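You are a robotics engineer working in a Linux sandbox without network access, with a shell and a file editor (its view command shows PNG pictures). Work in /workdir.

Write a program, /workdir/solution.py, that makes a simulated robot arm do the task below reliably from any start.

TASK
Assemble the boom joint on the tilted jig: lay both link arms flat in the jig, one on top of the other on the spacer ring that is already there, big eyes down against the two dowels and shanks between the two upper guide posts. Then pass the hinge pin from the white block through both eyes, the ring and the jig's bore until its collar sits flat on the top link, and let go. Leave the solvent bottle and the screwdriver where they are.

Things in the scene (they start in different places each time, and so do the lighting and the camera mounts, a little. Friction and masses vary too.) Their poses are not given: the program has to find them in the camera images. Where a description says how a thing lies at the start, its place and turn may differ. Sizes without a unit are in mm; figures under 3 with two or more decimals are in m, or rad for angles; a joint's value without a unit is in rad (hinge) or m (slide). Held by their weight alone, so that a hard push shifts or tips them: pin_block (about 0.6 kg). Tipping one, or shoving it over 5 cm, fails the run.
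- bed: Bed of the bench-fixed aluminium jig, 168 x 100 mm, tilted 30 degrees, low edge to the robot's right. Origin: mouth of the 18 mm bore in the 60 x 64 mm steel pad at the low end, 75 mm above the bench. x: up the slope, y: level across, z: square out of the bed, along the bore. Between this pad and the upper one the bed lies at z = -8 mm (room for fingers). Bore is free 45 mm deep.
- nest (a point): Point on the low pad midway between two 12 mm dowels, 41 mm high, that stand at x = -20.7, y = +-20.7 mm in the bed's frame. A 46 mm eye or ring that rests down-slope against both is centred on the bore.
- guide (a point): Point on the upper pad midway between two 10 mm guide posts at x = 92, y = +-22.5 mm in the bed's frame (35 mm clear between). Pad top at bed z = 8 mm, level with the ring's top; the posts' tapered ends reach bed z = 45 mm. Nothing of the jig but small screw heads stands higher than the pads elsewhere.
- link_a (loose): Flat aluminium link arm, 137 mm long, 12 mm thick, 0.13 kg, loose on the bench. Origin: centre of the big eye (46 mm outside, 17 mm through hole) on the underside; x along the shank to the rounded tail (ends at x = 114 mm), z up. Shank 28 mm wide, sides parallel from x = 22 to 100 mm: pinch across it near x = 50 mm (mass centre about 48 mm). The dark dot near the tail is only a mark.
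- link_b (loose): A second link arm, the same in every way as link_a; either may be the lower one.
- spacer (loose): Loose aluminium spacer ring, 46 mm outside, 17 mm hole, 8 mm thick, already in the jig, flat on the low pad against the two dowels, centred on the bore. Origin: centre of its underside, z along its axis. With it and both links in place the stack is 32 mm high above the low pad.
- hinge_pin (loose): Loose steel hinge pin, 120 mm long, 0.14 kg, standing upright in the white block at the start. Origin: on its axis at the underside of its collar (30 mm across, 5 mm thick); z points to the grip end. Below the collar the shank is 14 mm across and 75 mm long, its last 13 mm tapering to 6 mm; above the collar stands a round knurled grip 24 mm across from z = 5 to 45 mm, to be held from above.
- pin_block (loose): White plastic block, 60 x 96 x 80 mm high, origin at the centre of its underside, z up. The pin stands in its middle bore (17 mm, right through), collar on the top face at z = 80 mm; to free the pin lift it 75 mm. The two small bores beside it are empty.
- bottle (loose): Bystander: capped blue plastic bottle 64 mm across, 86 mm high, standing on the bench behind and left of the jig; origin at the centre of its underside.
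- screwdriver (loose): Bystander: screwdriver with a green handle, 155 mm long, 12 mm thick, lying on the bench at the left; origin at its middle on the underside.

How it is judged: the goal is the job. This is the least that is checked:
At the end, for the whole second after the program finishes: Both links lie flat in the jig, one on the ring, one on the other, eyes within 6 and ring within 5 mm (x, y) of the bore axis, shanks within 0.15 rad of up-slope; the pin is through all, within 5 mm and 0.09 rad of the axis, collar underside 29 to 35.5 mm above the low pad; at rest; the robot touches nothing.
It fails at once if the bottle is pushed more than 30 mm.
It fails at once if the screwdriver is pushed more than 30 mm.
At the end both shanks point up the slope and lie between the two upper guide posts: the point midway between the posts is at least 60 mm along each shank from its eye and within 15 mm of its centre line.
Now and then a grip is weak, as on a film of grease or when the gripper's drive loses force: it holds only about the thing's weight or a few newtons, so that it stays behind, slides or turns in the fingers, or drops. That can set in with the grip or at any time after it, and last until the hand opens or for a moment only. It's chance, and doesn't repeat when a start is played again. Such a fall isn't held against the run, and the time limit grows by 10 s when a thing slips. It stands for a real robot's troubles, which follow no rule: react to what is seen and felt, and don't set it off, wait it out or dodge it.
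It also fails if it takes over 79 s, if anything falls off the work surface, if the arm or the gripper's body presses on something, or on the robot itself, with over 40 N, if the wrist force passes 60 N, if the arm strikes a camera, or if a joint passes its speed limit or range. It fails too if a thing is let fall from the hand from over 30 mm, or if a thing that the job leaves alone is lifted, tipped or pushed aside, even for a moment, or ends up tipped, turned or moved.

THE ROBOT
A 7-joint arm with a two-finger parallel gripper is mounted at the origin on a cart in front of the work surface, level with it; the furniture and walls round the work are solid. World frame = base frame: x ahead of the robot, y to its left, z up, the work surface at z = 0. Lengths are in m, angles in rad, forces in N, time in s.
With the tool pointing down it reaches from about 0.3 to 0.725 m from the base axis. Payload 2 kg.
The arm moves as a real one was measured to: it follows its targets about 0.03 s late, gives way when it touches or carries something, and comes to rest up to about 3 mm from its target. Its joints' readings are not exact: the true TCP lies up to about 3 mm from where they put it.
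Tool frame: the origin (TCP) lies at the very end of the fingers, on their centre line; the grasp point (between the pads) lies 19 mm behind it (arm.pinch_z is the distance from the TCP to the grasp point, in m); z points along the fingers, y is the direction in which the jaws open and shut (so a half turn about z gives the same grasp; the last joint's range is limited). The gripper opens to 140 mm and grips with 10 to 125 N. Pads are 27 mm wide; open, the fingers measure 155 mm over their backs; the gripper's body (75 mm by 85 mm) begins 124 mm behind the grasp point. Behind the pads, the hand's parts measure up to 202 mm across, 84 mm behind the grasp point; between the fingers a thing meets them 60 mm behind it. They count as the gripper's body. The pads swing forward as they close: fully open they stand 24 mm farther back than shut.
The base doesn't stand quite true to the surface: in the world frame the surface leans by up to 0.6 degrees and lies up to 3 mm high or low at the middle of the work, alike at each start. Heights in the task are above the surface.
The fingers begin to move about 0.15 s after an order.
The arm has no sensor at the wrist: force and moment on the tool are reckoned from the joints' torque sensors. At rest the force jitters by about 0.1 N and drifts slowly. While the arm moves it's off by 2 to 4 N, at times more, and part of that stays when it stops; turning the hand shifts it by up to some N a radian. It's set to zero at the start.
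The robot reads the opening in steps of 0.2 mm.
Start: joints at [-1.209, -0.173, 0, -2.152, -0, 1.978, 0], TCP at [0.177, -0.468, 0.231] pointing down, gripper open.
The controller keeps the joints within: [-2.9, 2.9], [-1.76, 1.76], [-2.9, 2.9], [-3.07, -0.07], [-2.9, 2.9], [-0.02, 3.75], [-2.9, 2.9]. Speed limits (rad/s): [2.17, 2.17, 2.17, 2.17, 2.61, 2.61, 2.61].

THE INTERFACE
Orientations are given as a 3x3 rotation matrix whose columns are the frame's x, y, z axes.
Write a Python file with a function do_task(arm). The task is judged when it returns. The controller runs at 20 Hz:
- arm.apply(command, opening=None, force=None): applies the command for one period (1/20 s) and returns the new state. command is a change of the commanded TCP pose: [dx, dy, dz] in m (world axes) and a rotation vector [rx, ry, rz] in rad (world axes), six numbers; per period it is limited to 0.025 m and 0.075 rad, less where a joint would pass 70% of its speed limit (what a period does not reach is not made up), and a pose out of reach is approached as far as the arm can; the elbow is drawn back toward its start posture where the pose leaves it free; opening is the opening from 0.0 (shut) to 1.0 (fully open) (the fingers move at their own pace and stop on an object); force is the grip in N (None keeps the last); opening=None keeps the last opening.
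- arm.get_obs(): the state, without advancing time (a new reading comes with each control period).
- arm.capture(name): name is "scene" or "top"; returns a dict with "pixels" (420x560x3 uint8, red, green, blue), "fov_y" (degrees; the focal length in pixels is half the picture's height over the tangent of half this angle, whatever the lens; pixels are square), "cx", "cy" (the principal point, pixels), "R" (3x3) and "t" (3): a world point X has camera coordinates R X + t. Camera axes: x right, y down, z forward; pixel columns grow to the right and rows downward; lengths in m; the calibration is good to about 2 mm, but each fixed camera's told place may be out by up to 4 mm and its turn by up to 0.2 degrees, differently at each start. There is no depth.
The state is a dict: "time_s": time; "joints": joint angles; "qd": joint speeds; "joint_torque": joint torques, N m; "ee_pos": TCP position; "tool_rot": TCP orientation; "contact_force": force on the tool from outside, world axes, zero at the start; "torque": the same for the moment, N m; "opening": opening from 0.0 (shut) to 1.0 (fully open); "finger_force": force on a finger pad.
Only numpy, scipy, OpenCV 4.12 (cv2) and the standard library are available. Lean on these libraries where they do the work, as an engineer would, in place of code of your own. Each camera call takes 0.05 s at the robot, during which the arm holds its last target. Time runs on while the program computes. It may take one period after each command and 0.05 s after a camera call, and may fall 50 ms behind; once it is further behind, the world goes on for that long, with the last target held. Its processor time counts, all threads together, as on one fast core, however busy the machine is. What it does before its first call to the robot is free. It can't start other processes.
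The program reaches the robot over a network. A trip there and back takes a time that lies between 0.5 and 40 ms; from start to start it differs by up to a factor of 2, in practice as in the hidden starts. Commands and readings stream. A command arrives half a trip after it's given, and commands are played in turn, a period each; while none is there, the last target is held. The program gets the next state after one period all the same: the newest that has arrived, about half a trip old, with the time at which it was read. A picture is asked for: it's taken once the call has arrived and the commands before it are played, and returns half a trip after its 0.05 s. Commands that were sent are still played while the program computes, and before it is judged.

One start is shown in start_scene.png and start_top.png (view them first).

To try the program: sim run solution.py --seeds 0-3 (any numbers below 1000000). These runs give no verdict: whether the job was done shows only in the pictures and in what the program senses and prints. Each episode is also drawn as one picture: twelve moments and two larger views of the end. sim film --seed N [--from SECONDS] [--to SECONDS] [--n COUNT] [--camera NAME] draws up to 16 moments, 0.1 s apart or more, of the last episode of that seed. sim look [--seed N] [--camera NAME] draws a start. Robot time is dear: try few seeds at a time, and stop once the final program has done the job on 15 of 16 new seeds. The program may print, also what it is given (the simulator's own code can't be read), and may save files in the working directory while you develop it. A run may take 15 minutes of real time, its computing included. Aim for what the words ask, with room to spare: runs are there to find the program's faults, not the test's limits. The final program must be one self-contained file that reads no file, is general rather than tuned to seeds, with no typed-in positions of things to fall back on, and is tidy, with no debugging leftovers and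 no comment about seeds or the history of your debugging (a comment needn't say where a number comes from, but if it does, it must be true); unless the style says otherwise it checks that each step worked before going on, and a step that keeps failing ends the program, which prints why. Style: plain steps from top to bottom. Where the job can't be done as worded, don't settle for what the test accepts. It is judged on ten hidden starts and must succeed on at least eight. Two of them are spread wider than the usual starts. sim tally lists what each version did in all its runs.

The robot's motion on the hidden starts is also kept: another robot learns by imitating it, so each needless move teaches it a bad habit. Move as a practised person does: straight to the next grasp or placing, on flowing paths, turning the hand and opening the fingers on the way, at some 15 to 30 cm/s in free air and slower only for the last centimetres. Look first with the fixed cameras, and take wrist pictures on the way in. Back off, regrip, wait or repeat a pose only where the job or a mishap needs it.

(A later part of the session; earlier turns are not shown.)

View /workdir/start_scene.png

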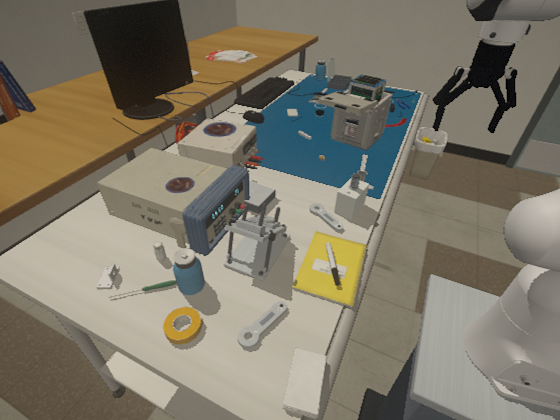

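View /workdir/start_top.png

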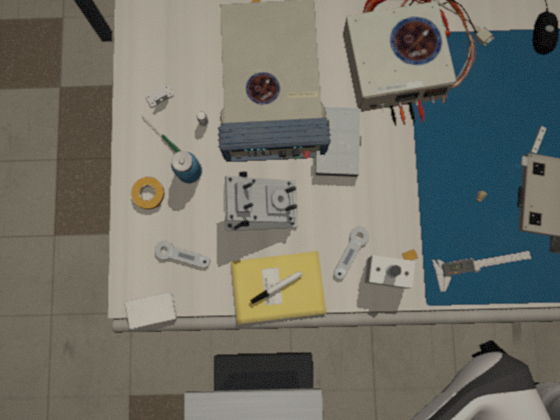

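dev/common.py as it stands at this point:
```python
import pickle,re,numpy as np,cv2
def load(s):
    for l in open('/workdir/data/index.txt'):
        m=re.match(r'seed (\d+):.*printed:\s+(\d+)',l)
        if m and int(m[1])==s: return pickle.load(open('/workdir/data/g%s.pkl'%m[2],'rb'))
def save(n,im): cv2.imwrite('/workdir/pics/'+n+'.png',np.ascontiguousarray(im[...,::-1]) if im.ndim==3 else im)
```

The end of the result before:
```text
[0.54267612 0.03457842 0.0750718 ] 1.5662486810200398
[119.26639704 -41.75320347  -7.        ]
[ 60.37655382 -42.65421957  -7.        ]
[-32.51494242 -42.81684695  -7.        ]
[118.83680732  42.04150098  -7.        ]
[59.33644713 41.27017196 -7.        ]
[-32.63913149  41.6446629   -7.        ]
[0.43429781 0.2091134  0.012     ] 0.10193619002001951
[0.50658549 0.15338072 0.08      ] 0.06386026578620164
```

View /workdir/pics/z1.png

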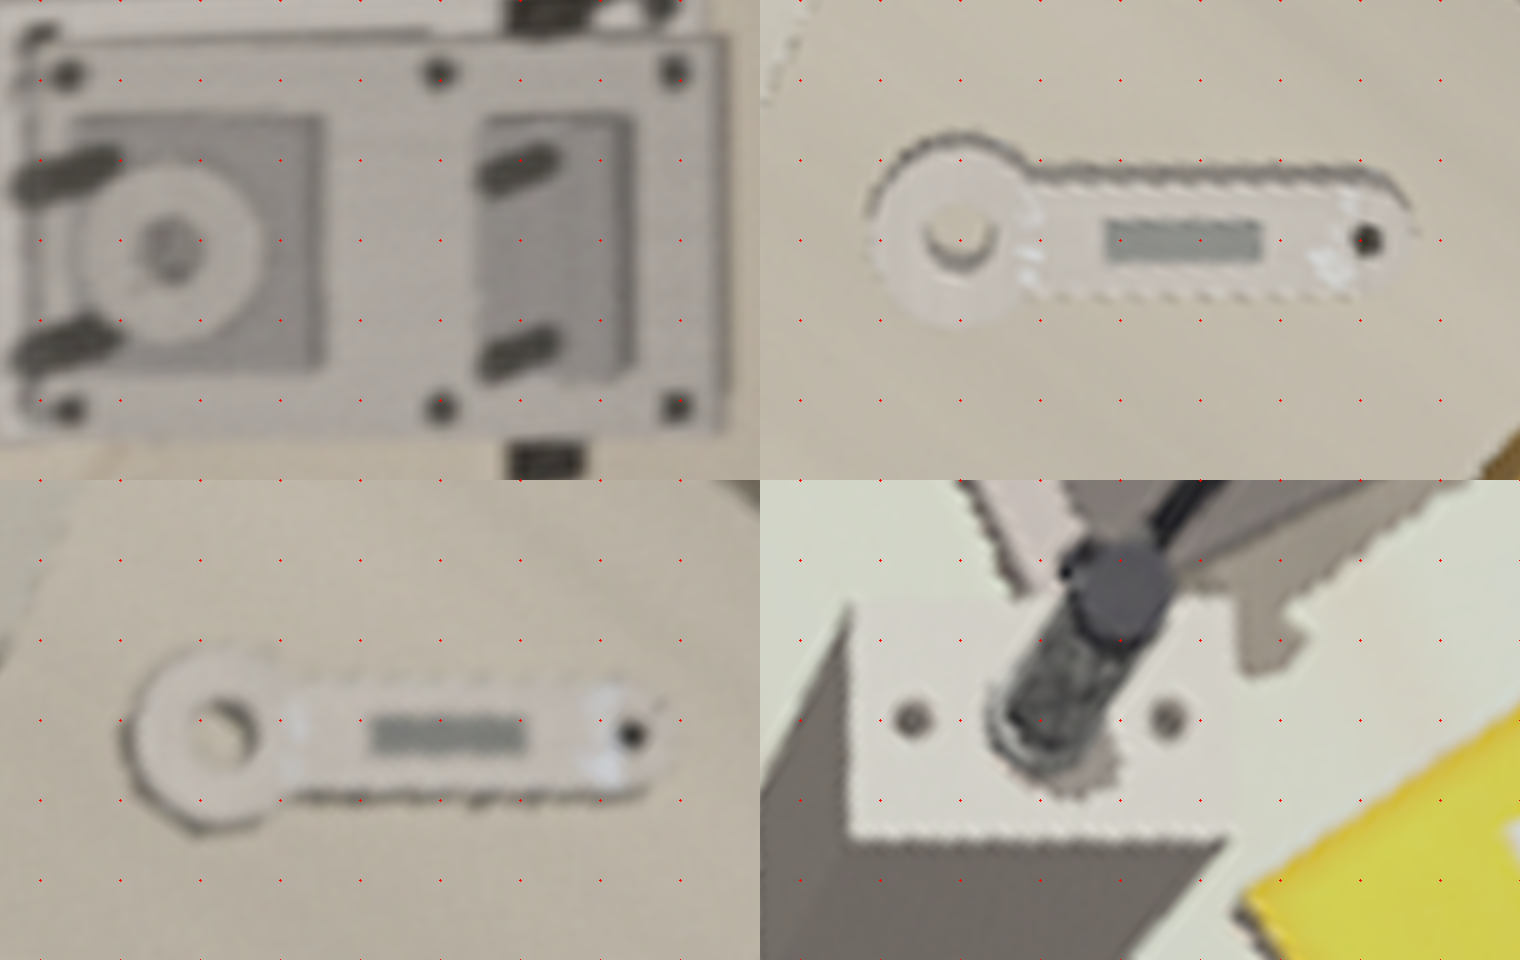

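```bash
cd /workdir/dev; cat > vis.py <<'E'
import cv2
import numpy as np
from scipy.optimize import least_squares
from scipy.spatial.transform import Rotation

cv2.setNumThreads(1)
MM = 1e-3
EX, EY, EZ = np.eye(3)
SLOPE = np.radians(30)


# ---------------------------------------------------------------- geometry
def turn(vector):
    return cv2.Rodrigues(np.asarray(vector, float))[0]


def turn_vector(R):
    return Rotation.from_matrix(R).as_rotvec()


def unit(v):
    return v / np.maximum(np.linalg.norm(v, axis=-1, keepdims=True), 1e-12)


class Pose:
    def __init__(self, p=(0, 0, 0), R=np.eye(3)):
        self.p, self.R = np.array(p, float), np.array(R, float)

    def __matmul__(self, other):
        return Pose(self.p + self.R @ other.p, self.R @ other.R)

    def __call__(self, points):
        return np.asarray(points) @ self.R.T + self.p

    def inv(self):
        return Pose(-self.R.T @ self.p, self.R.T)

    def shifted(self, d):
        return Pose(self.p + d, self.R)


def mm(x, y, z):
    return np.array([x, y, z]) * MM


# ---------------------------------------------------------------- models
# A model is the outline of a thing's dark marks as seen from `eye` (in the thing's frame):
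# rows of (point, tangent, direction from dark to light).
def disc(x, y, z, radius, n=12):
    a = np.arange(n) * 2 * np.pi / n
    out = np.c_[np.cos(a), np.sin(a), 0 * a]
    return np.stack([mm(x, y, z) + radius * MM * out, np.cross(EZ, out), out], 1)


def line(a, b, out, n):
    return np.stack([np.linspace(a, b, n), np.tile(unit(b - a), (n, 1)), np.tile(out, (n, 1))], 1)


def rod(eye, x, y, z0, z1, radius, n=6):
    side = unit(np.cross(EZ, eye - mm(x, y, z0)))
    return np.vstack([line(mm(x, y, z0) + s * radius * MM, mm(x, y, z1) + s * radius * MM, s, n)
                      for s in (side, -side)])


def far_rim(eye, x, y, z, radius, n=16):
    rim = disc(x, y, z, radius, n)
    return rim[np.argsort(rim[:, 2] @ (eye - mm(x, y, z)))[:n // 2 - 1]]


SCREWS = [(x, y, -7.0) for x in (120.0, 61.0, -32.0) for y in (-42.0, 42.0)]
DOT = (101.0, 0.0, 12.0)
SMALL_BORES = [(0.0, y, 80.0) for y in (-32.0, 32.0)]


def jig_marks(eye):
    return ([disc(*s, 4.0, 8) for s in SCREWS]
            + [rod(eye, -20.7, y, 14, 34, 6) for y in (-20.7, 20.7)]
            + [rod(eye, 92, y, 13, 34, 5) for y in (-22.5, 22.5)])


def link_marks(eye):
    return [disc(*DOT, 3.7, 16),
            np.vstack([line(mm(39, 5 * s, 12), mm(72, 5 * s, 12), s * EY, 8) for s in (-1, 1)]
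                      + [line(mm(55.5 + 19 * s, -2.5, 12), mm(55.5 + 19 * s, 2.5, 12), s * EX, 3) for s in (-1, 1)])]


def block_marks(eye):
    return [disc(*b, 4.5) for b in SMALL_BORES] + [rod(eye, 0, 0, 92, 122, 12), far_rim(eye, 0, 0, 125, 12)]


# ---------------------------------------------------------------- pictures
class View:
    """One camera's picture with its calibration."""

    def __init__(self, shots):
        shot = shots[0]
        self.rgb = shot["pixels"]
        self.grey = np.mean([cv2.cvtColor(s["pixels"], cv2.COLOR_RGB2GRAY) for s in shots], 0, dtype=np.float32) + 8
        self.log = np.log(self.grey)
        self.focal = self.grey.shape[0] / 2 / np.tan(np.radians(shot["fov_y"]) / 2)
        self.centre = np.array([shot["cx"], shot["cy"]]) + PIX
        self.told = self.pose = Pose(shot["t"], shot["R"]).inv()

    def correct(self, error):
        self.pose = Pose(self.told.p + error[:3], turn(error[3:]) @ self.told.R)

    def project(self, points):
        c = (points - self.pose.p) @ self.pose.R
        return c[..., :2] / c[..., 2:] * self.focal + self.centre

    def at_height(self, pixels, z):
        rays = np.c_[(pixels - self.centre) / self.focal, np.ones(len(pixels))] @ self.pose.R.T
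        return self.pose.p + rays * (z - self.pose.p[2]) / rays[:, 2:]

    def sample(self, image, pixels):
        grid = pixels.reshape(-1, pixels.shape[-2], 2).astype(np.float32)
        return cv2.remap(image, grid, None, cv2.INTER_LINEAR, borderMode=cv2.BORDER_REPLICATE).reshape(pixels.shape[:-1])

    def outline(self, model, pose):
        """The model's edge points, their pixels, their normals in the picture and the mark each belongs to."""
        marks = model(pose.inv()(self.pose.p))
        edges = np.vstack(marks)
        pixels = self.project(pose(edges[:, 0]))
        along, out = (self.project(pose(edges[:, 0] + MM * edges[:, k])) - pixels for k in (1, 2))
        normals = unit(along[:, ::-1] * [1, -1])
        normals *= np.sign(np.sum(normals * out, 1, keepdims=True))
        return edges[:, 0], pixels, normals, np.repeat(np.arange(len(marks)), [len(m) for m in marks])

    def match(self, pixels, normals, mark):
        """How well outlines sit on dark-to-light edges: 1 at best, about 0 by chance."""
        step = self.sample(self.log, pixels + 1.3 * normals) - self.sample(self.log, pixels - 1.3 * normals)
        return np.tanh(step / 0.15) @ (1 / np.bincount(mark)[mark]) / (mark[-1] + 1)

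    def best_shift(self, model, pose, reach):
        _, pixels, normals, mark = self.outline(model, pose)
        steps = np.arange(-reach, reach + 0.1, 0.5 if reach < 5 else 1.0)
        shifts = np.stack(np.meshgrid(steps, steps), -1).reshape(-1, 1, 2)
        scores = self.match(pixels + shifts, normals, mark)
        return scores.max(), shifts[scores.argmax(), 0]

    def edges(self, model, pose, shift=0.0, reach=1.75):
        """Edges found near the model's outline: (model points, pixels, normals)."""
        points, pixels, normals, mark = self.outline(model, pose)
        s = np.arange(-reach - 0.75, reach + 0.76, 0.25)
        profile = self.sample(self.grey, (pixels + shift)[:, None] + s[:, None] * normals[:, None])
        rise, s = profile[:, 6:] - profile[:, :-6], s[3:-3]
        rows, k = np.arange(len(points)), rise.argmax(1)
        good = (k > 0) & (k < len(s) - 1) & (rise[rows, k] > 0.09 * profile[rows, k + 3])
        crest = np.maximum(rise - 0.7 * rise[rows, k, None], 0) * (np.abs(s - s[k, None]) <= 1)
        found = pixels + shift + normals * (crest @ s / (crest.sum(1) + 1e-9))[:, None]
        self.last=mark[good]
        return points[good], found[good], normals[good]

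    def misfit(self, pose, edges):
        points, pixels, normals = edges
        return np.sum((self.project(pose(points)) - pixels) * normals, 1)

    def dark_spots(self):
        ring = np.zeros((9, 9), np.uint8)
        cv2.circle(ring, (4, 4), 4, 1)
        smooth = cv2.GaussianBlur(self.log, (0, 0), 0.7)
        depth = cv2.erode(smooth, ring) - smooth
        v, u = np.nonzero((smooth == cv2.erode(smooth, np.ones((3, 3)))) & (depth > 0.08))
        du = (smooth[v, u - 1], smooth[v, u], smooth[v, (u + 1) % smooth.shape[1]])
        dv = (smooth[v - 1, u], smooth[v, u], smooth[(v + 1) % smooth.shape[0], u])
        return np.c_[u, v] + np.stack([0.5 * (a - c) / (a - 2 * b + c + 1e-6) for a, b, c in (du, dv)], 1)
PIX=0.0

class Kind:
    """A kind of thing that stands on the bench: its marks, and those round ones that a search starts from."""

    def __init__(self, marks, spots, yaws, stance=Pose()):
        self.marks, self.spots, self.stance = marks, np.array(spots) * MM, stance
        self.yaws = np.radians(yaws)
        self.turns = np.array([turn(a * EZ) for a in self.yaws])

    def pose(self, place, bench=Pose()):
        return bench @ Pose([place[0], place[1], 0], turn(place[2] * EZ)) @ self.stance


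JIG = Kind(jig_marks, SCREWS[:2], np.arange(30, 150, 1.5), Pose(mm(0, 0, 75), turn(-SLOPE * EY)))
LINK = Kind(link_marks, [DOT], np.arange(0, 360, 3))
BLOCK = Kind(block_marks, SMALL_BORES[:1], np.arange(0, 360, 3))


def in_reach(p):
    return (p[..., 0] > 0.2) & (np.hypot(p[..., 0], p[..., 1]) < 0.8)


def search(view, kind, bench=Pose()):
    """Places (x, y, yaw) where a thing of this kind may stand, with their scores, best first."""
    spots, found = view.dark_spots(), []
    for spot in kind.stance(kind.spots):
        seen = view.at_height(spots, bench(spot + 0.5 * EX)[2])
        for p in bench.inv()(seen[in_reach(seen)]):
            origins = p - kind.turns @ spot
            middle = len(origins) // 2
            marks = kind.marks(kind.pose([*origins[middle, :2], kind.yaws[middle]], bench).inv()(view.pose.p))
            edges = np.vstack(marks)[::2]
            inner, outer = (view.sample(view.log, view.project(bench(
                kind.stance(edges[:, 0] + d * edges[:, 2]) @ kind.turns.transpose(0, 2, 1)
                + origins[:, None] * [1, 1, 0]))) for d in (-3 * MM, 3 * MM))
            k = np.tanh((outer - inner) / 0.15).mean(1).argmax()
            place = np.r_[origins[k, :2], kind.yaws[k]]
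            found.append((view.match(*view.outline(kind.marks, kind.pose(place, bench))[1:]), place))
    return sorted(found, key=lambda f: -f[0])
E
cat > t1.py <<'E'
from common import *
from vis import *
import time
np.set_printoptions(precision=3,suppress=True,linewidth=150)
for s in range(16):
    d=load(s);v=View(d['top'][:2]);t=time.process_time()
    r=[search(v,k) for k in (JIG,LINK,BLOCK)]
    print(s,len(r[1]),'%.2f'%(time.process_time()-t),*[np.array([f[0] for f in x[:4]]) for x in r],r[0][0][1],r[2][0][1])
E
export OPENBLAS_NUM_THREADS=1; python3 t1.py
```

```text
0 38 0.16 [0.999 0.999 0.426 0.377] [0.986 0.98  0.917 0.911] [0.997 0.995 0.863 0.786] [0.576 0.006 1.78 ] [ 0.401 -0.337  3.246]
1 46 0.18 [0.999 0.998 0.419 0.414] [0.984 0.982 0.969 0.929] [0.999 0.999 0.865 0.768] [ 0.572 -0.091  1.833] [ 0.456 -0.335  0.   ]
2 46 0.19 [0.991 0.988 0.567 0.464] [0.966 0.961 0.933 0.91 ] [0.999 0.963 0.798 0.758] [0.579 0.028 1.937] [0.509 0.239 2.932]
3 40 0.16 [0.993 0.975 0.525 0.494] [0.968 0.964 0.911 0.904] [1.    1.    0.84  0.835] [ 0.601 -0.017  1.492] [ 0.517 -0.342  2.723]
4 44 0.17 [0.999 0.998 0.386 0.375] [0.926 0.919 0.905 0.888] [1.    0.999 0.796 0.795] [ 0.545 -0.009  1.885] [0.495 0.246 3.089]
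5 41 0.16 [1.    0.999 0.426 0.379] [0.971 0.971 0.901 0.899] [0.999 0.995 0.79  0.753] [ 0.583 -0.052  1.728] [ 0.397 -0.283  2.775]
6 23 0.09 [0.996 0.994 0.484 0.403] [0.923 0.9   0.833 0.819] [0.999 0.999 0.732 0.654] [0.569 0.012 1.702] [0.452 0.232 6.178]
7 56 0.22 [1.    1.    0.399 0.398] [0.978 0.976 0.943 0.927] [1.    0.961 0.819 0.785] [ 0.588 -0.029  1.963] [ 0.471 -0.303  2.88 ]
8 41 0.16 [1.    1.    0.44  0.381] [0.972 0.961 0.924 0.875] [0.999 0.999 0.782 0.719] [0.556 0.056 1.885] [ 0.383 -0.264  2.88 ]
9 39 0.16 [0.999 0.997 0.45  0.426] [0.967 0.966 0.963 0.924] [1.    0.999 0.845 0.836] [ 0.6   -0.078  1.545] [0.499 0.124 2.618]
10 28 0.11 [0.999 0.999 0.453 0.436] [0.985 0.984 0.876 0.863] [0.998 0.996 0.78  0.72 ] [0.543 0.034 1.571] [ 0.464 -0.334  3.613]
11 41 0.16 [0.998 0.998 0.457 0.403] [0.98  0.967 0.945 0.938] [0.999 0.995 0.74  0.722] [ 0.585 -0.09   1.518] [ 0.504 -0.244  3.142]
12 49 0.20 [0.999 0.999 0.386 0.383] [0.97  0.949 0.931 0.922] [1.    0.997 0.75  0.684] [ 0.603 -0.058  1.649] [0.513 0.229 3.299]
13 24 0.10 [0.999 0.999 0.371 0.368] [0.983 0.982 0.941 0.919] [0.998 0.998 0.717 0.66 ] [ 0.593 -0.105  1.833] [0.469 0.184 2.409]
14 34 0.14 [1.    1.    0.395 0.374] [0.964 0.943 0.921 0.898] [0.988 0.974 0.821 0.743] [0.572 0.004 1.937] [ 0.372 -0.333  2.461]
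15 16 0.07 [0.998 0.998 0.432 0.337] [0.938 0.91  0.903 0.883] [0.995 0.993 0.607 0.606] [ 0.558 -0.108  1.649] [0.491 0.128 3.246]
```

```bash
cd /workdir/dev; python3 - <<'E'
s=open('vis.py').read()
s=s.replace('''    def __init__(self, marks, spots, yaws, stance=Pose()):
        self.marks, self.spots, self.stance = marks, np.array(spots) * MM, stance
''','''    def __init__(self, marks, spots, face, yaws, stance=Pose()):
        self.marks, self.spots, self.face, self.stance = marks, np.array(spots) * MM, np.array(face) * MM, stance
''')
s=s.replace('''

JIG = Kind(jig_marks, SCREWS[:2], ''','''
    def score(self, view, pose):
        """Near 1 if the marks are there and the plain face round them is evenly light."""
        face = view.sample(view.log, view.project(pose(self.face)))
        even = np.mean(np.abs(face - np.median(face)) < 0.12)
        return view.match(*view.outline(self.marks, pose)[1:]) * (0.5 + 0.5 * even)


JIG = Kind(jig_marks, SCREWS[:2], [(x, y, -8) for x in (85, 95, 105) for y in (-42, 42)],
           ''')
s=s.replace("[DOT], np","""[DOT], [(x, y, 12) for x in range(30, 91, 10) for y in (-10, 10)]
            + [(30, 0, 12), (84, 0, 12), (90, 0, 12)] + list(disc(0, 0, 12, 16)[:, 0] / MM), np""")
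s=s.replace("SMALL_BORES[:1], np","""SMALL_BORES[:1], [(x, y, 80) for x in (-23, -12, 12, 23) for y in (-42, -32, 32, 42)], np""")
s=s.replace("view.match(*view.outline(kind.marks, kind.pose(place, bench))[1:])","kind.score(view, kind.pose(place, bench))")
open('vis.py','w').write(s)
E
export OPENBLAS_NUM_THREADS=1; python3 t1.py | cut -c1-110
```

```text
0 38 0.17 [0.999 0.999 0.426 0.368] [0.986 0.98  0.847 0.817] [0.997 0.995 0.71  0.701] [0.576 0.006 1.78 ] [ 
1 46 0.19 [0.999 0.998 0.388 0.363] [0.984 0.982 0.881 0.787] [0.999 0.999 0.73  0.616] [ 0.572 -0.091  1.833]
2 46 0.20 [0.991 0.988 0.425 0.403] [0.966 0.961 0.859 0.815] [0.967 0.933 0.748 0.583] [0.579 0.028 1.937] [0
3 40 0.17 [0.993 0.975 0.412 0.353] [0.951 0.948 0.809 0.805] [1.    1.    0.749 0.713] [ 0.601 -0.017  1.492]
4 44 0.18 [0.999 0.998 0.372 0.341] [0.926 0.919 0.78  0.78 ] [1.    0.999 0.675 0.621] [ 0.545 -0.009  1.885]
5 41 0.17 [1.    0.999 0.355 0.333] [0.971 0.971 0.791 0.788] [0.999 0.995 0.716 0.571] [ 0.583 -0.052  1.728]
6 23 0.10 [0.996 0.994 0.403 0.313] [0.923 0.9   0.762 0.712] [0.999 0.999 0.617 0.552] [0.569 0.012 1.702] [0
7 56 0.23 [1.    1.    0.398 0.343] [0.978 0.976 0.852 0.835] [1.    0.961 0.662 0.633] [ 0.588 -0.029  1.963]
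8 41 0.17 [1.    1.    0.44  0.348] [0.972 0.961 0.795 0.785] [0.999 0.999 0.733 0.633] [0.556 0.056 1.885] [ 
9 39 0.16 [0.999 0.997 0.45  0.36 ] [0.967 0.966 0.765 0.748] [1.    0.999 0.59  0.581] [ 0.6   -0.078  1.545]
10 28 0.12 [0.999 0.999 0.436 0.34 ] [0.985 0.984 0.789 0.754] [0.998 0.996 0.731 0.675] [0.543 0.034 1.571] [
11 41 0.17 [0.915 0.915 0.381 0.377] [0.98  0.88  0.773 0.728] [0.968 0.964 0.624 0.586] [ 0.585 -0.09   1.518
12 49 0.20 [0.999 0.999 0.383 0.322] [0.949 0.931 0.837 0.756] [1.    0.997 0.703 0.581] [ 0.603 -0.058  1.649
13 24 0.10 [0.999 0.999 0.368 0.365] [0.983 0.982 0.856 0.843] [0.998 0.998 0.672 0.587] [ 0.593 -0.105  1.833
14 34 0.14 [1.    1.    0.302 0.295] [0.964 0.794 0.784 0.778] [0.772 0.761 0.697 0.605] [0.572 0.004 1.937] [
15 16 0.07 [0.998 0.998 0.432 0.307] [0.938 0.903 0.784 0.747] [0.995 0.993 0.569 0.517] [ 0.558 -0.108  1.649
```

```bash
cd /workdir/dev; python3 - <<'E'
s=open('vis.py').read()
a=s.index('class Kind');b=s.index('def in_reach')
s=s[:a]+'''class Kind:
    """A kind of thing that stands on the bench.

    marks: its model; spots: round marks that a search starts from; shades: rows of (x, y, z, darkness)."""

    def __init__(self, marks, spots, shades, yaws, stance=Pose()):
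        self.marks, self.spots, self.shades, self.stance = marks, np.array(spots) * MM, np.array(shades), stance
        self.yaws = np.radians(yaws)
        self.turns = np.array([turn(a * EZ) for a in self.yaws])

    def pose(self, place, bench=Pose()):
        return bench @ Pose([place[0], place[1], 0], turn(place[2] * EZ)) @ self.stance

    def likeness(self, view, points):
        """Correlation of the picture at these points (the last axis but one) with the expected shades."""
        seen = view.sample(view.log, view.project(points))
        return unit(seen - seen.mean(-1, keepdims=True)) @ unit(self.shades[:, 3].mean() - self.shades[:, 3])

    def score(self, view, pose):
        return (max(view.match(*view.outline(self.marks, pose)[1:]), 0)
                * self.likeness(view, pose(self.shades[:, :3] * MM)))


def shade(xs, ys, z, darkness=0.0):
    return [(x, y, z, darkness) for x in xs for y in ys]


JIG = Kind(jig_marks, SCREWS[:2],
           [(*s, 1) for s in SCREWS] + shade([-20.7], [-20.7, 20.7], 28, 1) + shade([92], [-22.5, 22.5], 28, 1)
           + shade([-15, 0, 48, 105], [-42, 42], -8) + shade([45, 120], [-28, 0, 28], -8)
           + shade([0], [-15, 15], 8) + shade([15, 92], [0], 8),
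           np.arange(30, 150, 1.0), Pose(mm(0, 0, 75), turn(-SLOPE * EY)))
LINK = Kind(link_marks, [DOT],
            shade([100, 102], [-1, 1], 12, 1.0) + shade(range(41, 72, 6), [-1.5, 1.5], 12, 0.4)
            + shade(range(20, 101, 8), [-10, 10], 12) + shade([-16, 16, 24, 31, 81, 87, 93, 109], [0], 12)
            + shade([-10, 0, 10], [-15, 15], 12),
            np.arange(0, 360, 2))
BLOCK = Kind(block_marks, SMALL_BORES[:1],
             shade([-1, 1], [-32, 32], 80, 0.6) + shade([-6, 0, 6], [-6, 0, 6], 125, 1.0)
             + shade([-23, -11, 11, 23], [-42, -32, 32, 42], 80) + shade([0], [-42, 42], 80),
             np.arange(0, 360, 2))


'''+s[b:]
a=s.index('def search')
s=s[:a]+'''def search(view, kind, bench=Pose()):
    """Places (x, y, yaw) where a thing of this kind may stand, with their scores, best first."""
    spots, found = view.dark_spots(), []
    shades = kind.stance(kind.shades[:, :3] * MM) @ kind.turns.transpose(0, 2, 1)
    for spot in kind.stance(kind.spots):
        seen = view.at_height(spots, bench(spot + 0.5 * EX)[2])
        for p in bench.inv()(seen[in_reach(seen)]):
            origins = (p - kind.turns @ spot) * [1, 1, 0]
            likeness = kind.likeness(view, bench(shades + origins[:, None]))
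            k = likeness.argmax()
            if likeness[k] > 0.5:
                place = np.r_[origins[k, :2], kind.yaws[k]]
                found.append((kind.score(view, kind.pose(place, bench)), place))
    return sorted(found, key=lambda f: -f[0])
'''
open('vis.py','w').write(s)
E
export OPENBLAS_NUM_THREADS=1; python3 t1.py | cut -c1-110; python3 -c "
from common import *
d=load(14)
save('z1',np.hstack([cv2.resize(d[c][0]['pixels'][130:350,100:440],None,fx=3,fy=3,interpolation=cv2.INTER_CUBIC) for c in ('top','scene')]))"
```

View /workdir/pics/z1.png

```text
0 38 0.06 [0.992 0.989 0.257 0.183] [0.982 0.982 0.754 0.667] [0.996 0.995 0.66  0.63 ] [0.576 0.006 1.78 ] [ 
1 45 0.07 [0.991 0.989 0.226 0.206] [0.972 0.971 0.754 0.654] [0.949 0.946 0.547 0.519] [ 0.571 -0.091  1.815]
2 45 0.07 [0.984 0.98  0.252 0.215] [0.961 0.958 0.761 0.714] [0.898 0.896 0.598 0.469] [0.579 0.028 1.937] [0
3 40 0.06 [0.983 0.977 0.361 0.103] [0.962 0.951 0.699 0.618] [0.984 0.98  0.796 0.732] [ 0.602 -0.017  1.501]
4 42 0.06 [0.988 0.987 0.219 0.213] [0.912 0.908 0.727 0.699] [0.937 0.935 0.518 0.438] [ 0.543 -0.009  1.868]
5 40 0.06 [0.977 0.977 0.153 0.115] [0.972 0.969 0.715 0.688] [0.925 0.916 0.669 0.52 ] [ 0.581 -0.053  1.71 ]
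6 23 0.04 [0.994 0.992 0.314 0.179] [0.916 0.897 0.628 0.625] [0.958 0.953 0.554 0.522] [0.568 0.012 1.693] [0
7 56 0.08 [0.99  0.989 0.234 0.189] [0.981 0.973 0.761 0.727] [0.968 0.951 0.688 0.611] [ 0.588 -0.028  1.972]
8 40 0.06 [0.993 0.991 0.249 0.231] [0.969 0.958 0.801 0.792] [0.961 0.959 0.6   0.565] [0.556 0.055 1.885] [ 
9 39 0.06 [0.983 0.983 0.135 0.089] [0.971 0.964 0.699 0.67 ] [0.946 0.938 0.708 0.502] [ 0.599 -0.077  1.536]
10 27 0.04 [0.992 0.992 0.303 0.077] [0.966 0.966 0.668 0.665] [0.978 0.974 0.629 0.618] [0.543 0.034 1.571] [
11 41 0.06 [0.971 0.968 0.173 0.141] [0.975 0.846 0.678 0.677] [0.964 0.964 0.584 0.5  ] [ 0.584 -0.09   1.501
12 48 0.07 [0.976 0.975 0.171 0.137] [0.944 0.914 0.761 0.729] [0.968 0.959 0.648 0.581] [ 0.602 -0.058  1.641
13 24 0.04 [0.993 0.993 0.176 0.167] [0.97  0.966 0.671 0.651] [0.986 0.984 0.559 0.52 ] [ 0.593 -0.105  1.833
14 34 0.05 [0.996 0.993 0.2   0.137] [0.962 0.727 0.664 0.658] [0.835 0.829 0.629 0.606] [0.571 0.004 1.937] [
15 16 0.03 [0.993 0.993 0.066 0.037] [0.946 0.91  0.688 0.64 ] [0.944 0.939 0.408 0.392] [ 0.559 -0.108  1.658
```

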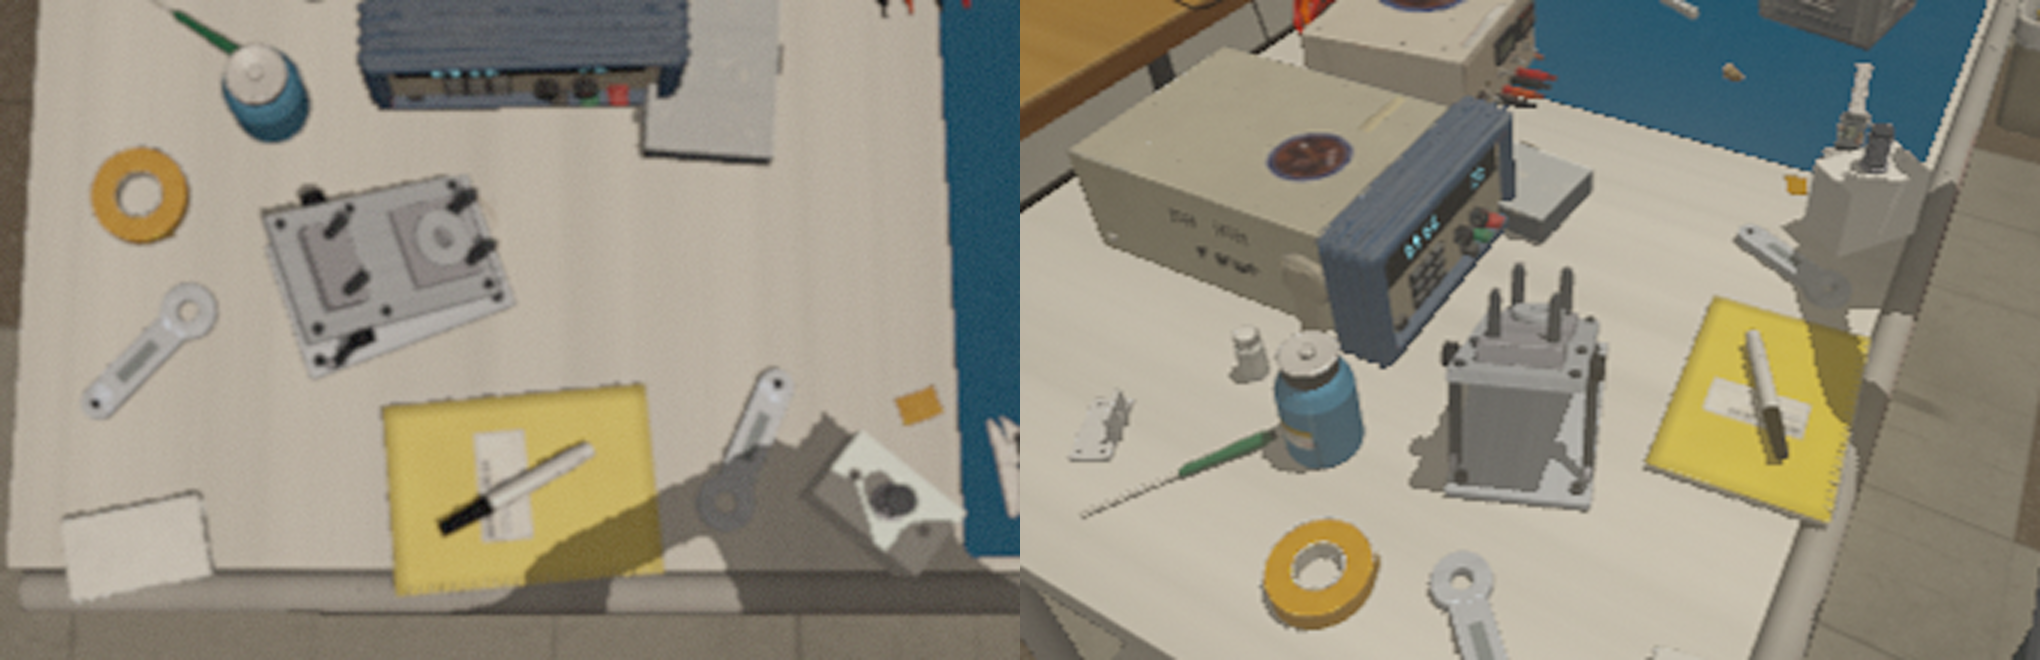

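```bash
cd /workdir/dev; python3 - <<'E'
s=open('vis.py').read()
s=s.replace('''        self.focal =''','''        self.marks = cv2.morphologyEx(self.log, cv2.MORPH_BLACKHAT, cv2.getStructuringElement(cv2.MORPH_ELLIPSE, (15, 15)))
        self.focal =''')
s=s.replace("seen = view.sample(view.log, view.project(points))","seen = view.sample(view.marks, view.project(points))")
s=s.replace("unit(self.shades[:, 3].mean() - self.shades[:, 3])","unit(self.shades[:, 3] - self.shades[:, 3].mean())")
open('vis.py','w').write(s)
E
cat > t1.py <<'E'
from common import *
from vis import *
import time
np.set_printoptions(precision=2,suppress=True,linewidth=150)
for s in range(16):
    d=load(s);v=View(d['top'][:2]);w=View(d['scene'][:1]);t=time.process_time()
    r=[search(v,k) for k in (JIG,LINK,BLOCK)]
    def sc(k,f):
        P=k.pose(f[1]);m,sh=w.best_shift(k.marks,P,7);w.centre+=sh;x=k.score(w,P);w.centre-=sh;return '%.2f/%.2f'%(f[0],x)
    print(s,*[[sc(k,f) for f in x[:n]] for k,x,n in zip((JIG,LINK,BLOCK),r,(1,4,3))],r[1][2][1])
E
export OPENBLAS_NUM_THREADS=1; python3 t1.py
```

```text
0 ['0.99/0.62'] ['0.98/0.96', '0.98/0.79', '0.75/0.27', '0.69/0.46'] ['1.00/0.54', '1.00/0.53', '0.65/0.10'] [0.73 0.14 3.6 ]
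1 ['1.00/0.45'] ['0.98/0.97', '0.98/0.85', '0.74/0.46', '0.67/0.35'] ['0.94/0.21', '0.93/0.22', '0.60/0.19'] [0.77 0.21 4.19]
2 ['0.98/0.51'] ['0.95/0.94', '0.95/0.91', '0.74/0.51', '0.72/0.40'] ['0.90/0.85', '0.89/0.80', '0.59/0.18'] [0.42 0.2  3.39]
3 ['0.99/0.62'] ['0.96/0.91', '0.96/0.91', '0.71/0.38', '0.62/0.52'] ['0.98/0.31', '0.98/0.24', '0.79/0.27'] [ 0.56 -0.03  1.5 ]
4 ['0.99/0.70'] ['0.91/0.90', '0.91/0.85', '0.69/0.38', '0.63/0.47'] ['0.93/0.97', '0.93/0.93', '0.53/0.26'] [0.42 0.19 3.35]
5 ['0.98/0.48'] ['0.97/0.88', '0.97/0.90', '0.69/0.60', '0.68/0.43'] ['0.92/0.27', '0.91/0.20', '0.67/0.02'] [0.63 0.1  3.63]
6 ['1.00/0.74'] ['0.92/0.74', '0.90/0.83', '0.65/0.54', '0.63/0.52'] ['0.95/0.80', '0.95/0.77', '0.53/-0.01'] [0.56 0.08 4.47]
7 ['1.00/0.76'] ['0.98/0.55', '0.97/0.95', '0.73/0.39', '0.73/0.42'] ['0.96/0.07', '0.94/0.15', '0.68/0.20'] [0.42 0.2  3.39]
8 ['1.00/0.69'] ['0.97/0.87', '0.96/0.95', '0.80/0.38', '0.79/0.40'] ['0.96/0.57', '0.96/0.50', '0.59/0.16'] [0.58 0.29 4.75]
9 ['0.99/0.34'] ['0.97/0.83', '0.96/0.94', '0.72/0.25', '0.66/0.46'] ['0.94/0.82', '0.93/0.82', '0.69/0.37'] [ 0.6  -0.01  4.29]
10 ['1.00/0.72'] ['0.97/0.95', '0.97/0.77', '0.67/0.26', '0.66/0.32'] ['0.97/0.15', '0.97/0.23', '0.62/0.22'] [0.61 0.18 3.39]
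11 ['0.97/0.36'] ['0.98/0.91', '0.92/0.73', '0.71/0.36', '0.67/0.50'] ['0.97/0.21', '0.97/0.25', '0.58/0.12'] [0.41 0.2  3.46]
12 ['0.98/0.37'] ['0.94/0.80', '0.91/0.90', '0.85/0.56', '0.76/0.20'] ['0.97/0.81', '0.96/0.82', '0.65/-0.03'] [0.76 0.09 3.8 ]
13 ['1.00/0.39'] ['0.97/0.88', '0.97/0.78', '0.69/0.54', '0.64/0.02'] ['0.98/1.00', '0.98/1.00', '0.55/-0.04'] [0.61 0.02 3.39]
14 ['1.00/0.68'] ['0.96/0.93', '0.91/0.80', '0.75/0.39', '0.67/0.55'] ['0.97/0.24', '0.97/0.25', '0.61/0.11'] [ 0.73 -0.11  1.68]
15 ['0.99/0.48'] ['0.95/0.79', '0.91/0.92', '0.69/0.44', '0.64/0.32'] ['0.93/0.63', '0.93/0.72', '0.41/0.23'] [ 0.62 -0.02  2.97]
```

```bash
cd /workdir/dev; cat > t2.py <<'E'
from common import *
import vis
from vis import *
import time,sys
np.set_printoptions(precision=2,suppress=True,linewidth=170)
def bench_pose(b):
    R=turn([b[1],b[2],0]);c=np.array([.5,0,0]);return Pose(c-R@c+b[0]*EZ,R)
SIG=np.r_[[2.3e-3]*3,[1.5e-3]*3,[2.3e-3]*3,[1.5e-3]*3,.002,.005,.005]
out=[];allres=[]
for s in range(16):
    d=load(s);views=[View(d['top'][:2]),View(d['scene'][:1])];t=time.process_time()
    v=views[0]
    things=[(JIG,search(v,JIG)[0][1])]+[(LINK,f[1]) for f in search(v,LINK)[:2]]+[(BLOCK,search(v,BLOCK)[0][1])]
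    x=np.r_[np.zeros(15),np.concatenate([p for _,p in things])]
    def unpack(x):
        views[0].correct(x[:6]*SIG[:6]);views[1].correct(x[6:12]*SIG[6:12]);b=bench_pose(x[12:15]*SIG[12:])
        return [k.pose(x[15+3*i:18+3*i],b) for i,(k,_) in enumerate(things)]
    for reach in (7,1,0):
        P=unpack(x);obs=[]
        for w in views:
            for i,(k,_) in enumerate(things):
                m,sh=w.best_shift(k.marks,P[i],reach if w is not v else min(reach,1))
                if m>0.6 and (k is not BLOCK or m>.85 or w is v):
                    e=w.edges(k.marks,P[i],sh); obs.append((w,i,e,w.last))
        def f(x):
            P=unpack(x);r=np.concatenate([w.misfit(P[i],e) for w,i,e,_ in obs])
            return np.r_[r/(1+(r/.6)**2)**.25/.5,x[:15]]
        r=least_squares(f,x,method='lm',x_scale='jac',ftol=1e-3);x=r.x
    P=unpack(x)
    print(s,'%.2f'%(time.process_time()-t),len(obs),'rms %.2f'%np.std(r.fun[:-15]*.5),x[:12],x[12:15]*SIG[12:]*1e3)
    out.append(x[:15])
    for w,i,e,mark in obs:
        res=w.misfit(P[i],e)
        J=np.stack([(w.misfit(P[i],(e[0]+MM*a,e[1],e[2]))-res) for a in np.eye(3)],1)
        allres.append((w is v,things[i][0],mark,res,J,e[2]))
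print(np.mean(out,0),np.std(out,0))
for k,n in ((JIG,10),(LINK,2),(BLOCK,4)):
  for m in range(n):
    row=[]
    for top in (True,False):
        A=np.vstack([np.c_[a[3],a[4],a[5]][a[2]==m] for a in allres if a[0]==top and a[1] is k])
        z=least_squares(lambda z:A[:,0]+A[:,1:3]@z[:2]+z[2],np.zeros(3),loss='soft_l1',f_scale=.2)
        z2=least_squares(lambda z:A[:,0]+A[:,4:6]@z[:2]+z[2],np.zeros(3),loss='soft_l1',f_scale=.2)
        row+=[len(A),z.x,z2.x[:2],'%.2f'%np.std(z.fun)]
    print(n,m,*row)
E
export OPENBLAS_NUM_THREADS=1; python3 t2.py
```

```text
0 0.12 7 rms 0.25 [-0.92 -0.16 -0.33 -0.12  0.88  0.03  0.92  0.16  0.27  0.03 -0.47  0.3 ] [ 0.1  -1.35  0.48]
1 0.12 7 rms 0.28 [ 0.56 -0.48 -0.14 -0.17 -0.56 -0.07 -0.56  0.48  0.15 -0.25  0.25 -0.12] [-0.03  2.25  0.56]
2 0.16 8 rms 0.29 [-0.8   0.35 -0.58  0.25  0.66  0.84  0.8  -0.35  1.23 -0.37 -0.28 -0.56] [-1.13 -2.17 -1.63]
3 0.12 7 rms 0.30 [ 0.27  0.7  -0.05  0.47 -0.08  0.18 -0.27 -0.71 -0.32  0.27 -0.03 -0.3 ] [ 0.64 -4.9   0.56]
4 0.12 8 rms 0.26 [ 0.12 -0.08  1.06 -0.33 -0.66  1.49 -0.12  0.08 -0.53  0.93  0.43 -1.53] [-0.92 -6.99  2.35]
5 0.12 7 rms 0.28 [ 0.51  0.04  0.63 -0.01 -0.6   0.81 -0.51 -0.03 -0.38  0.46  0.26 -1.  ] [-0.44 -4.71  1.04]
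6 0.10 8 rms 0.25 [ 0.24  0.21  0.22  0.43 -0.34 -0.37 -0.24 -0.21 -0.4   0.08  0.28  0.27] [ 0.32 -4.43 -0.4 ]
7 0.15 5 rms 0.24 [-0.58  0.16  0.19  0.15  0.58  0.12  0.58 -0.16 -0.06 -0.   -0.24  0.08] [-0.23 -0.7  -1.17]
8 0.12 7 rms 0.27 [ 0.45  0.15  0.39  0.02 -0.61  0.21 -0.45 -0.15 -0.28  0.42  0.34 -0.38] [-0.19 -4.39  0.83]
9 0.12 6 rms 0.22 [-1.04  0.17  0.34  0.18  0.77  0.01  1.04 -0.17  0.01  0.05 -0.35  0.38] [-0.6  -2.24  0.91]
10 0.10 7 rms 0.24 [-0.14  0.04  0.5   0.2   0.16  0.02  0.14 -0.04 -0.55  0.14 -0.1   0.03] [ 0.09 -1.85  0.65]
11 0.12 6 rms 0.20 [ 0.31  0.12  0.38  0.21 -0.3   0.13 -0.31 -0.12 -0.38  0.23  0.18 -0.25] [ 0.01 -3.92 -0.21]
12 0.13 7 rms 0.22 [-0.23 -0.33  0.36 -0.52  0.04  0.45  0.23  0.33  0.03  0.71  0.1  -0.36] [-0.68 -5.72 -1.12]
13 0.10 8 rms 0.27 [-0.71  0.04  0.34 -0.04  0.48 -0.03  0.71 -0.04 -0.06  0.46 -0.12  0.29] [-0.48 -5.99 -0.64]
14 0.11 7 rms 0.31 [ 0.09 -0.58 -0.43  0.18 -0.76 -0.46 -0.09  0.58  0.22 -0.37  0.7   0.44] [ 0.36 -2.94  0.47]
15 0.08 6 rms 0.21 [-0.36 -0.22 -0.02 -0.11  0.28 -0.29  0.36  0.22  0.16  0.06 -0.12  0.43] [-0.25 -1.83 -0.23]
[-0.14  0.01  0.18  0.05 -0.    0.19  0.14 -0.01 -0.06  0.18  0.05 -0.14 -0.11 -0.65  0.03] [0.52 0.31 0.41 0.25 0.54 0.48 0.52 0.31 0.42 0.35 0.31 0.53 0.23 0.45 0.19]
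10 0 128 [-0.11  0.19 -0.11] [0.06 0.08] 0.15 82 [0.23 0.71 0.43] [0.22 0.07] 0.30
10 1 128 [-0.25  0.04 -0.16] [0.1  0.02] 0.17 88 [-0.54  0.24  0.49] [ 0.1  -0.07] 0.34
10 2 128 [-0.15  0.02 -0.1 ] [0.05 0.01] 0.16 66 [-2.01 -0.14  0.59] [ 0.25 -0.2 ] 0.42
10 3 128 [ 0.03  0.09 -0.13] [-0.01  0.03] 0.17 87 [-0.88 -0.47  0.49] [-0.12 -0.14] 0.32
10 4 125 [ 0.09  0.16 -0.09] [-0.02  0.08] 0.19 68 [-0.57 -0.07  0.57] [ 0.05 -0.05] 0.40
10 5 128 [ 0.19  0.28 -0.13] [-0.05  0.13] 0.16 88 [0.04 0.18 0.51] [0.02 0.01] 0.27
10 6 192 [-1.63 -0.64 -0.18] [-0.01 -0.  ] 0.22 120 [ 0.69  0.22 -0.22] [ 0.07 -0.38] 0.27
10 7 188 [ 0.25 -0.07 -0.22] [ 0.06 -0.09] 0.23 130 [ 0.31  0.17 -0.25] [ 0.06 -0.15] 0.16
10 8 189 [ 2.26  0.78 -0.13] [-0.07 -0.07] 0.30 118 [ 0.3  -0.01 -0.16] [-0.03 -0.03] 0.33
10 9 190 [-0.   -0.11 -0.11] [-0.01 -0.04] 0.27 130 [ 0.33  0.04 -0.12] [ 0.02 -0.28] 0.21
2 0 512 [ 0.19 -0.04 -0.21] [-0.   -0.01] 0.10 496 [0.16 0.02 0.07] [-0.02 -0.01] 0.18
2 1 700 [-0.29  0.02  0.11] [0.01 0.02] 0.17 678 [-0.34 -0.02  0.14] [-0.  0.] 0.18
4 0 191 [ 0.01 -0.01 -0.19] [ 0.06 -0.06] 0.22 54 [-0.   -0.08  0.04] [-0.04 -0.03] 0.19
4 1 192 [-0.03  0.04 -0.22] [ 0.07 -0.07] 0.22 56 [ 0.02 -0.14  0.15] [-0.03 -0.04] 0.26
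4 2 192 [-0.01  0.17 -0.04] [-0.02 -0.04] 0.30 59 [-0.04  0.21 -0.12] [-0.06 -0.91] 0.36
4 3 112 [-0.07 -0.12 -0.44] [ 0.02 -0.05] 0.16 35 [-0.03 -0.   -0.25] [-0.04 -0.32] 0.14
```

```bash
cd /workdir/dev; cat > sv.py <<'E'

CAMERA_ERROR = np.tile([2.3 * MM] * 3 + [1.5e-3] * 3, 2)
BENCH_ERROR = np.array([2 * MM, 0.006, 0.006])


def bench_pose(error):
    R, middle = turn([error[1], error[2], 0]), 0.5 * EX
    return Pose(middle - R @ middle + error[0] * EZ, R)


def survey(views):
    v=views[0]
    things=[(JIG,search(v,JIG)[0][1])]+[(LINK,f[1]) for f in search(v,LINK)[:2]]+[(BLOCK,search(v,BLOCK)[0][1])]
    x=np.r_[np.zeros(15),np.concatenate([p for _,p in things])]
    def unpack(x):
        e=x[:12]*CAMERA_ERROR
        views[0].correct(e[:6]);views[1].correct(e[6:]);b=bench_pose(x[12:15]*BENCH_ERROR)
        return [k.pose(x[15+3*i:18+3*i],b) for i,(k,_) in enumerate(things)]
    for reach in (7,1):
        P=unpack(x);obs=[]
        for w in views:
            for i,(k,_) in enumerate(things):
                m,sh=w.best_shift(k.marks,P[i],reach if w is not v else min(reach,1))
                if m>0.6 and (k is not BLOCK or m>.85 or w is v):
                    obs.append((w,i,w.edges(k.marks,P[i],sh)))
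        def f(x):
            P=unpack(x);r=np.concatenate([w.misfit(P[i],e) for w,i,e in obs])
            return np.r_[r/(1+(r/.6)**2)**.25/.5,x[:15]]
        x=least_squares(f,x,method='lm',x_scale='jac',ftol=1e-3).x
    return unpack(x),bench_pose(x[12:15]*BENCH_ERROR)
E
cat > ex1.py <<'E'
import pickle
DT=.05
DOWN=np.diag([1.,-1,-1])
def rot(s): return turn([s[3],s[4],0])@turn(s[5]*EZ)@DOWN
def state(pose,near):
    ax=np.cross(EZ,-pose.R[:,2]);t=unit(ax)*np.arcsin(np.linalg.norm(ax))
    x=turn(-t)@pose.R[:,0];y=np.arctan2(x[1],x[0])
    return np.r_[pose.p,t[:2],near+(y-near+np.pi)%(2*np.pi)-np.pi]
class H:
    def __init__(s,arm):
        s.arm=arm;s.o=arm.get_obs();s.s=state(Pose(s.o['ee_pos'],s.o['tool_rot']),-1.2);s.log=[];s.tag='';s.pics={}
    def step(s,n,op=None,f=None):
        s.o=s.arm.apply(np.r_[n[:3]-s.s[:3],turn_vector(rot(n)@rot(s.s).T)],op,f);s.s=n.copy();s.log.append((s.tag,n,s.o))
    def wait(s,n,op=None,f=None):
        for i in range(n): s.step(s.s,op,f)
    def go(s,legs,op=None,stop=None,w=7):
        pts=[s.s];T=[0]
        for p,v in legs:
            if isinstance(p,Pose): p=state(p,0)
            d=p-pts[-1];T.append(T[-1]+max(np.linalg.norm(d[:3])/v,np.linalg.norm(d[3:])/1.2,1e-3));pts.append(p)
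        t=np.arange(-w+2,T[-1]/DT+w)*DT;k=np.hanning(w+2)[1:-1];k/=k.sum()
        P=np.stack([np.convolve(np.interp(t,T,c),k,'valid') for c in np.array(pts).T],1)
        for p in P:
            s.step(p,op)
            if stop and stop(): return True
    def pic(s,n): s.pics[n]=dict(top=s.arm.capture('top'),scene=s.arm.capture('scene'),obs=s.arm.get_obs())
def do_task(arm):
    views=[View([arm.capture('top') for _ in range(2)]),View([arm.capture('scene')])]
    (jig,la,lb,block),bench=survey(views)
    h=H(arm)
    try:
        h.tag='show';h.go([(np.array([.42,.12,.25,0,0,-.3+np.pi/2]),.25)])
        for op in (1,.45,.32,.2):
            h.tag='op%s'%op;h.wait(16,op);h.pic(h.tag)
        for i,l in enumerate((la,lb)):
            G=Pose(mm(50,0,0),DOWN)
            if l.R[0,0]<0: G=Pose(mm(50,0,0),turn(np.pi*EZ)@DOWN)
            at=lambda z:l@G.shifted(z*MM*EZ)
            h.tag='tolink%d'%i;h.go([(at(220),.25),(at(40),.25),(at(12),.08)],.36)
            f0=h.o['contact_force'];h.tag='touch%d'%i
            h.go([(at(-12),.015)],stop=lambda:h.o['contact_force'][2]-f0[2]>10);h.wait(5);h.pic(h.tag)
            h.tag='close%d'%i;h.go([(h.s+[0,0,.004,0,0,0],.05)],w=3);h.wait(20,0,40)
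            J=lambda x,z:jig@G.shifted(mm(x,0,z))
            h.tag='carry%d'%i;h.go([(at(220),.25),(J(6,120),.25),(J(6,55),.15)]);h.wait(5);h.pic('hover%d'%i)
            f0=h.o['contact_force'];h.tag='down%d'%i
            h.go([(J(6,0),.02)],stop=lambda:np.linalg.norm(h.o['contact_force']-f0)>10);h.wait(5)
            h.go([(h.s+np.r_[jig.R[:,2]*.002,0,0,0],.02)],w=3);h.wait(3)
            f0=h.o['contact_force'];h.tag='slide%d'%i
            h.go([(h.s+np.r_[jig.R[:,0]*-.016,0,0,0],.015)],stop=lambda:(h.o['contact_force']-f0)@jig.R[:,0]>10);h.wait(5);h.pic(h.tag)
            h.tag='open%d'%i;h.wait(12,.36);h.go([(J(0,120),.15)]);h.pic(h.tag)
        G=Pose(mm(0,0,12),DOWN if block.R[0,0]>0 else turn(np.pi*EZ)@DOWN)
        at=lambda z:block@G.shifted((80+z)*MM*EZ)
        h.tag='topin';h.go([(at(150),.25),(at(40),.25),(at(0),.08)],.36);h.wait(3);h.pic('atpin')
        h.tag='closepin';h.wait(20,0,40)
        G=Pose(mm(0,0,12),turn(np.pi/2*EZ)@DOWN if False else DOWN)
        J=lambda z:jig@G.shifted(mm(0,0,z))
        h.tag='carrypin';h.go([(at(90),.1),(at(180),.25),(J(170),.25),(J(122),.15)]);h.wait(5);h.pic('hoverpin')
        f0=h.o['contact_force'];h.tag='insert'
        h.go([(J(25),.03)],stop=lambda:np.linalg.norm(h.o['contact_force']-f0)>12);h.wait(5);h.pic('in')
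        h.wait(12,.36);h.go([(J(150),.15)]);h.pic('end')
    finally:
        pickle.dump(dict(log=h.log,pics=h.pics,cams=[(v.pose.p,v.pose.R) for v in views],P=[(p.p,p.R) for p in (jig,la,lb,block,bench)]),open('/workdir/data/ex1_%05d.pkl'%(jig.p[0]*1e4),'wb'))
        print(jig.p)
E
cat vis.py sv.py ex1.py > run1.py; cd ..; sim run dev/run1.py --seeds 0; ls data/ex* pics
```

```text
seed 0: ran (47.68 s, 0.2 s of it while the program computed)
  peaks (forces smoothed over 0.04 s; joint_speed as a share of its limit): {'wrist_N': 14.54, 'joint_speed': 0.77}
  printed:
    [0.57199512 0.00475985 0.07504811]
seed 0 drawn, picture: /workdir/pics/film_19_0.png
1 run
data/ex1_05719.pkl

pics:
film_19_0.png
look_1.png
look_2.png
m_scene.png
m_top.png
z1.png
z2.png
```

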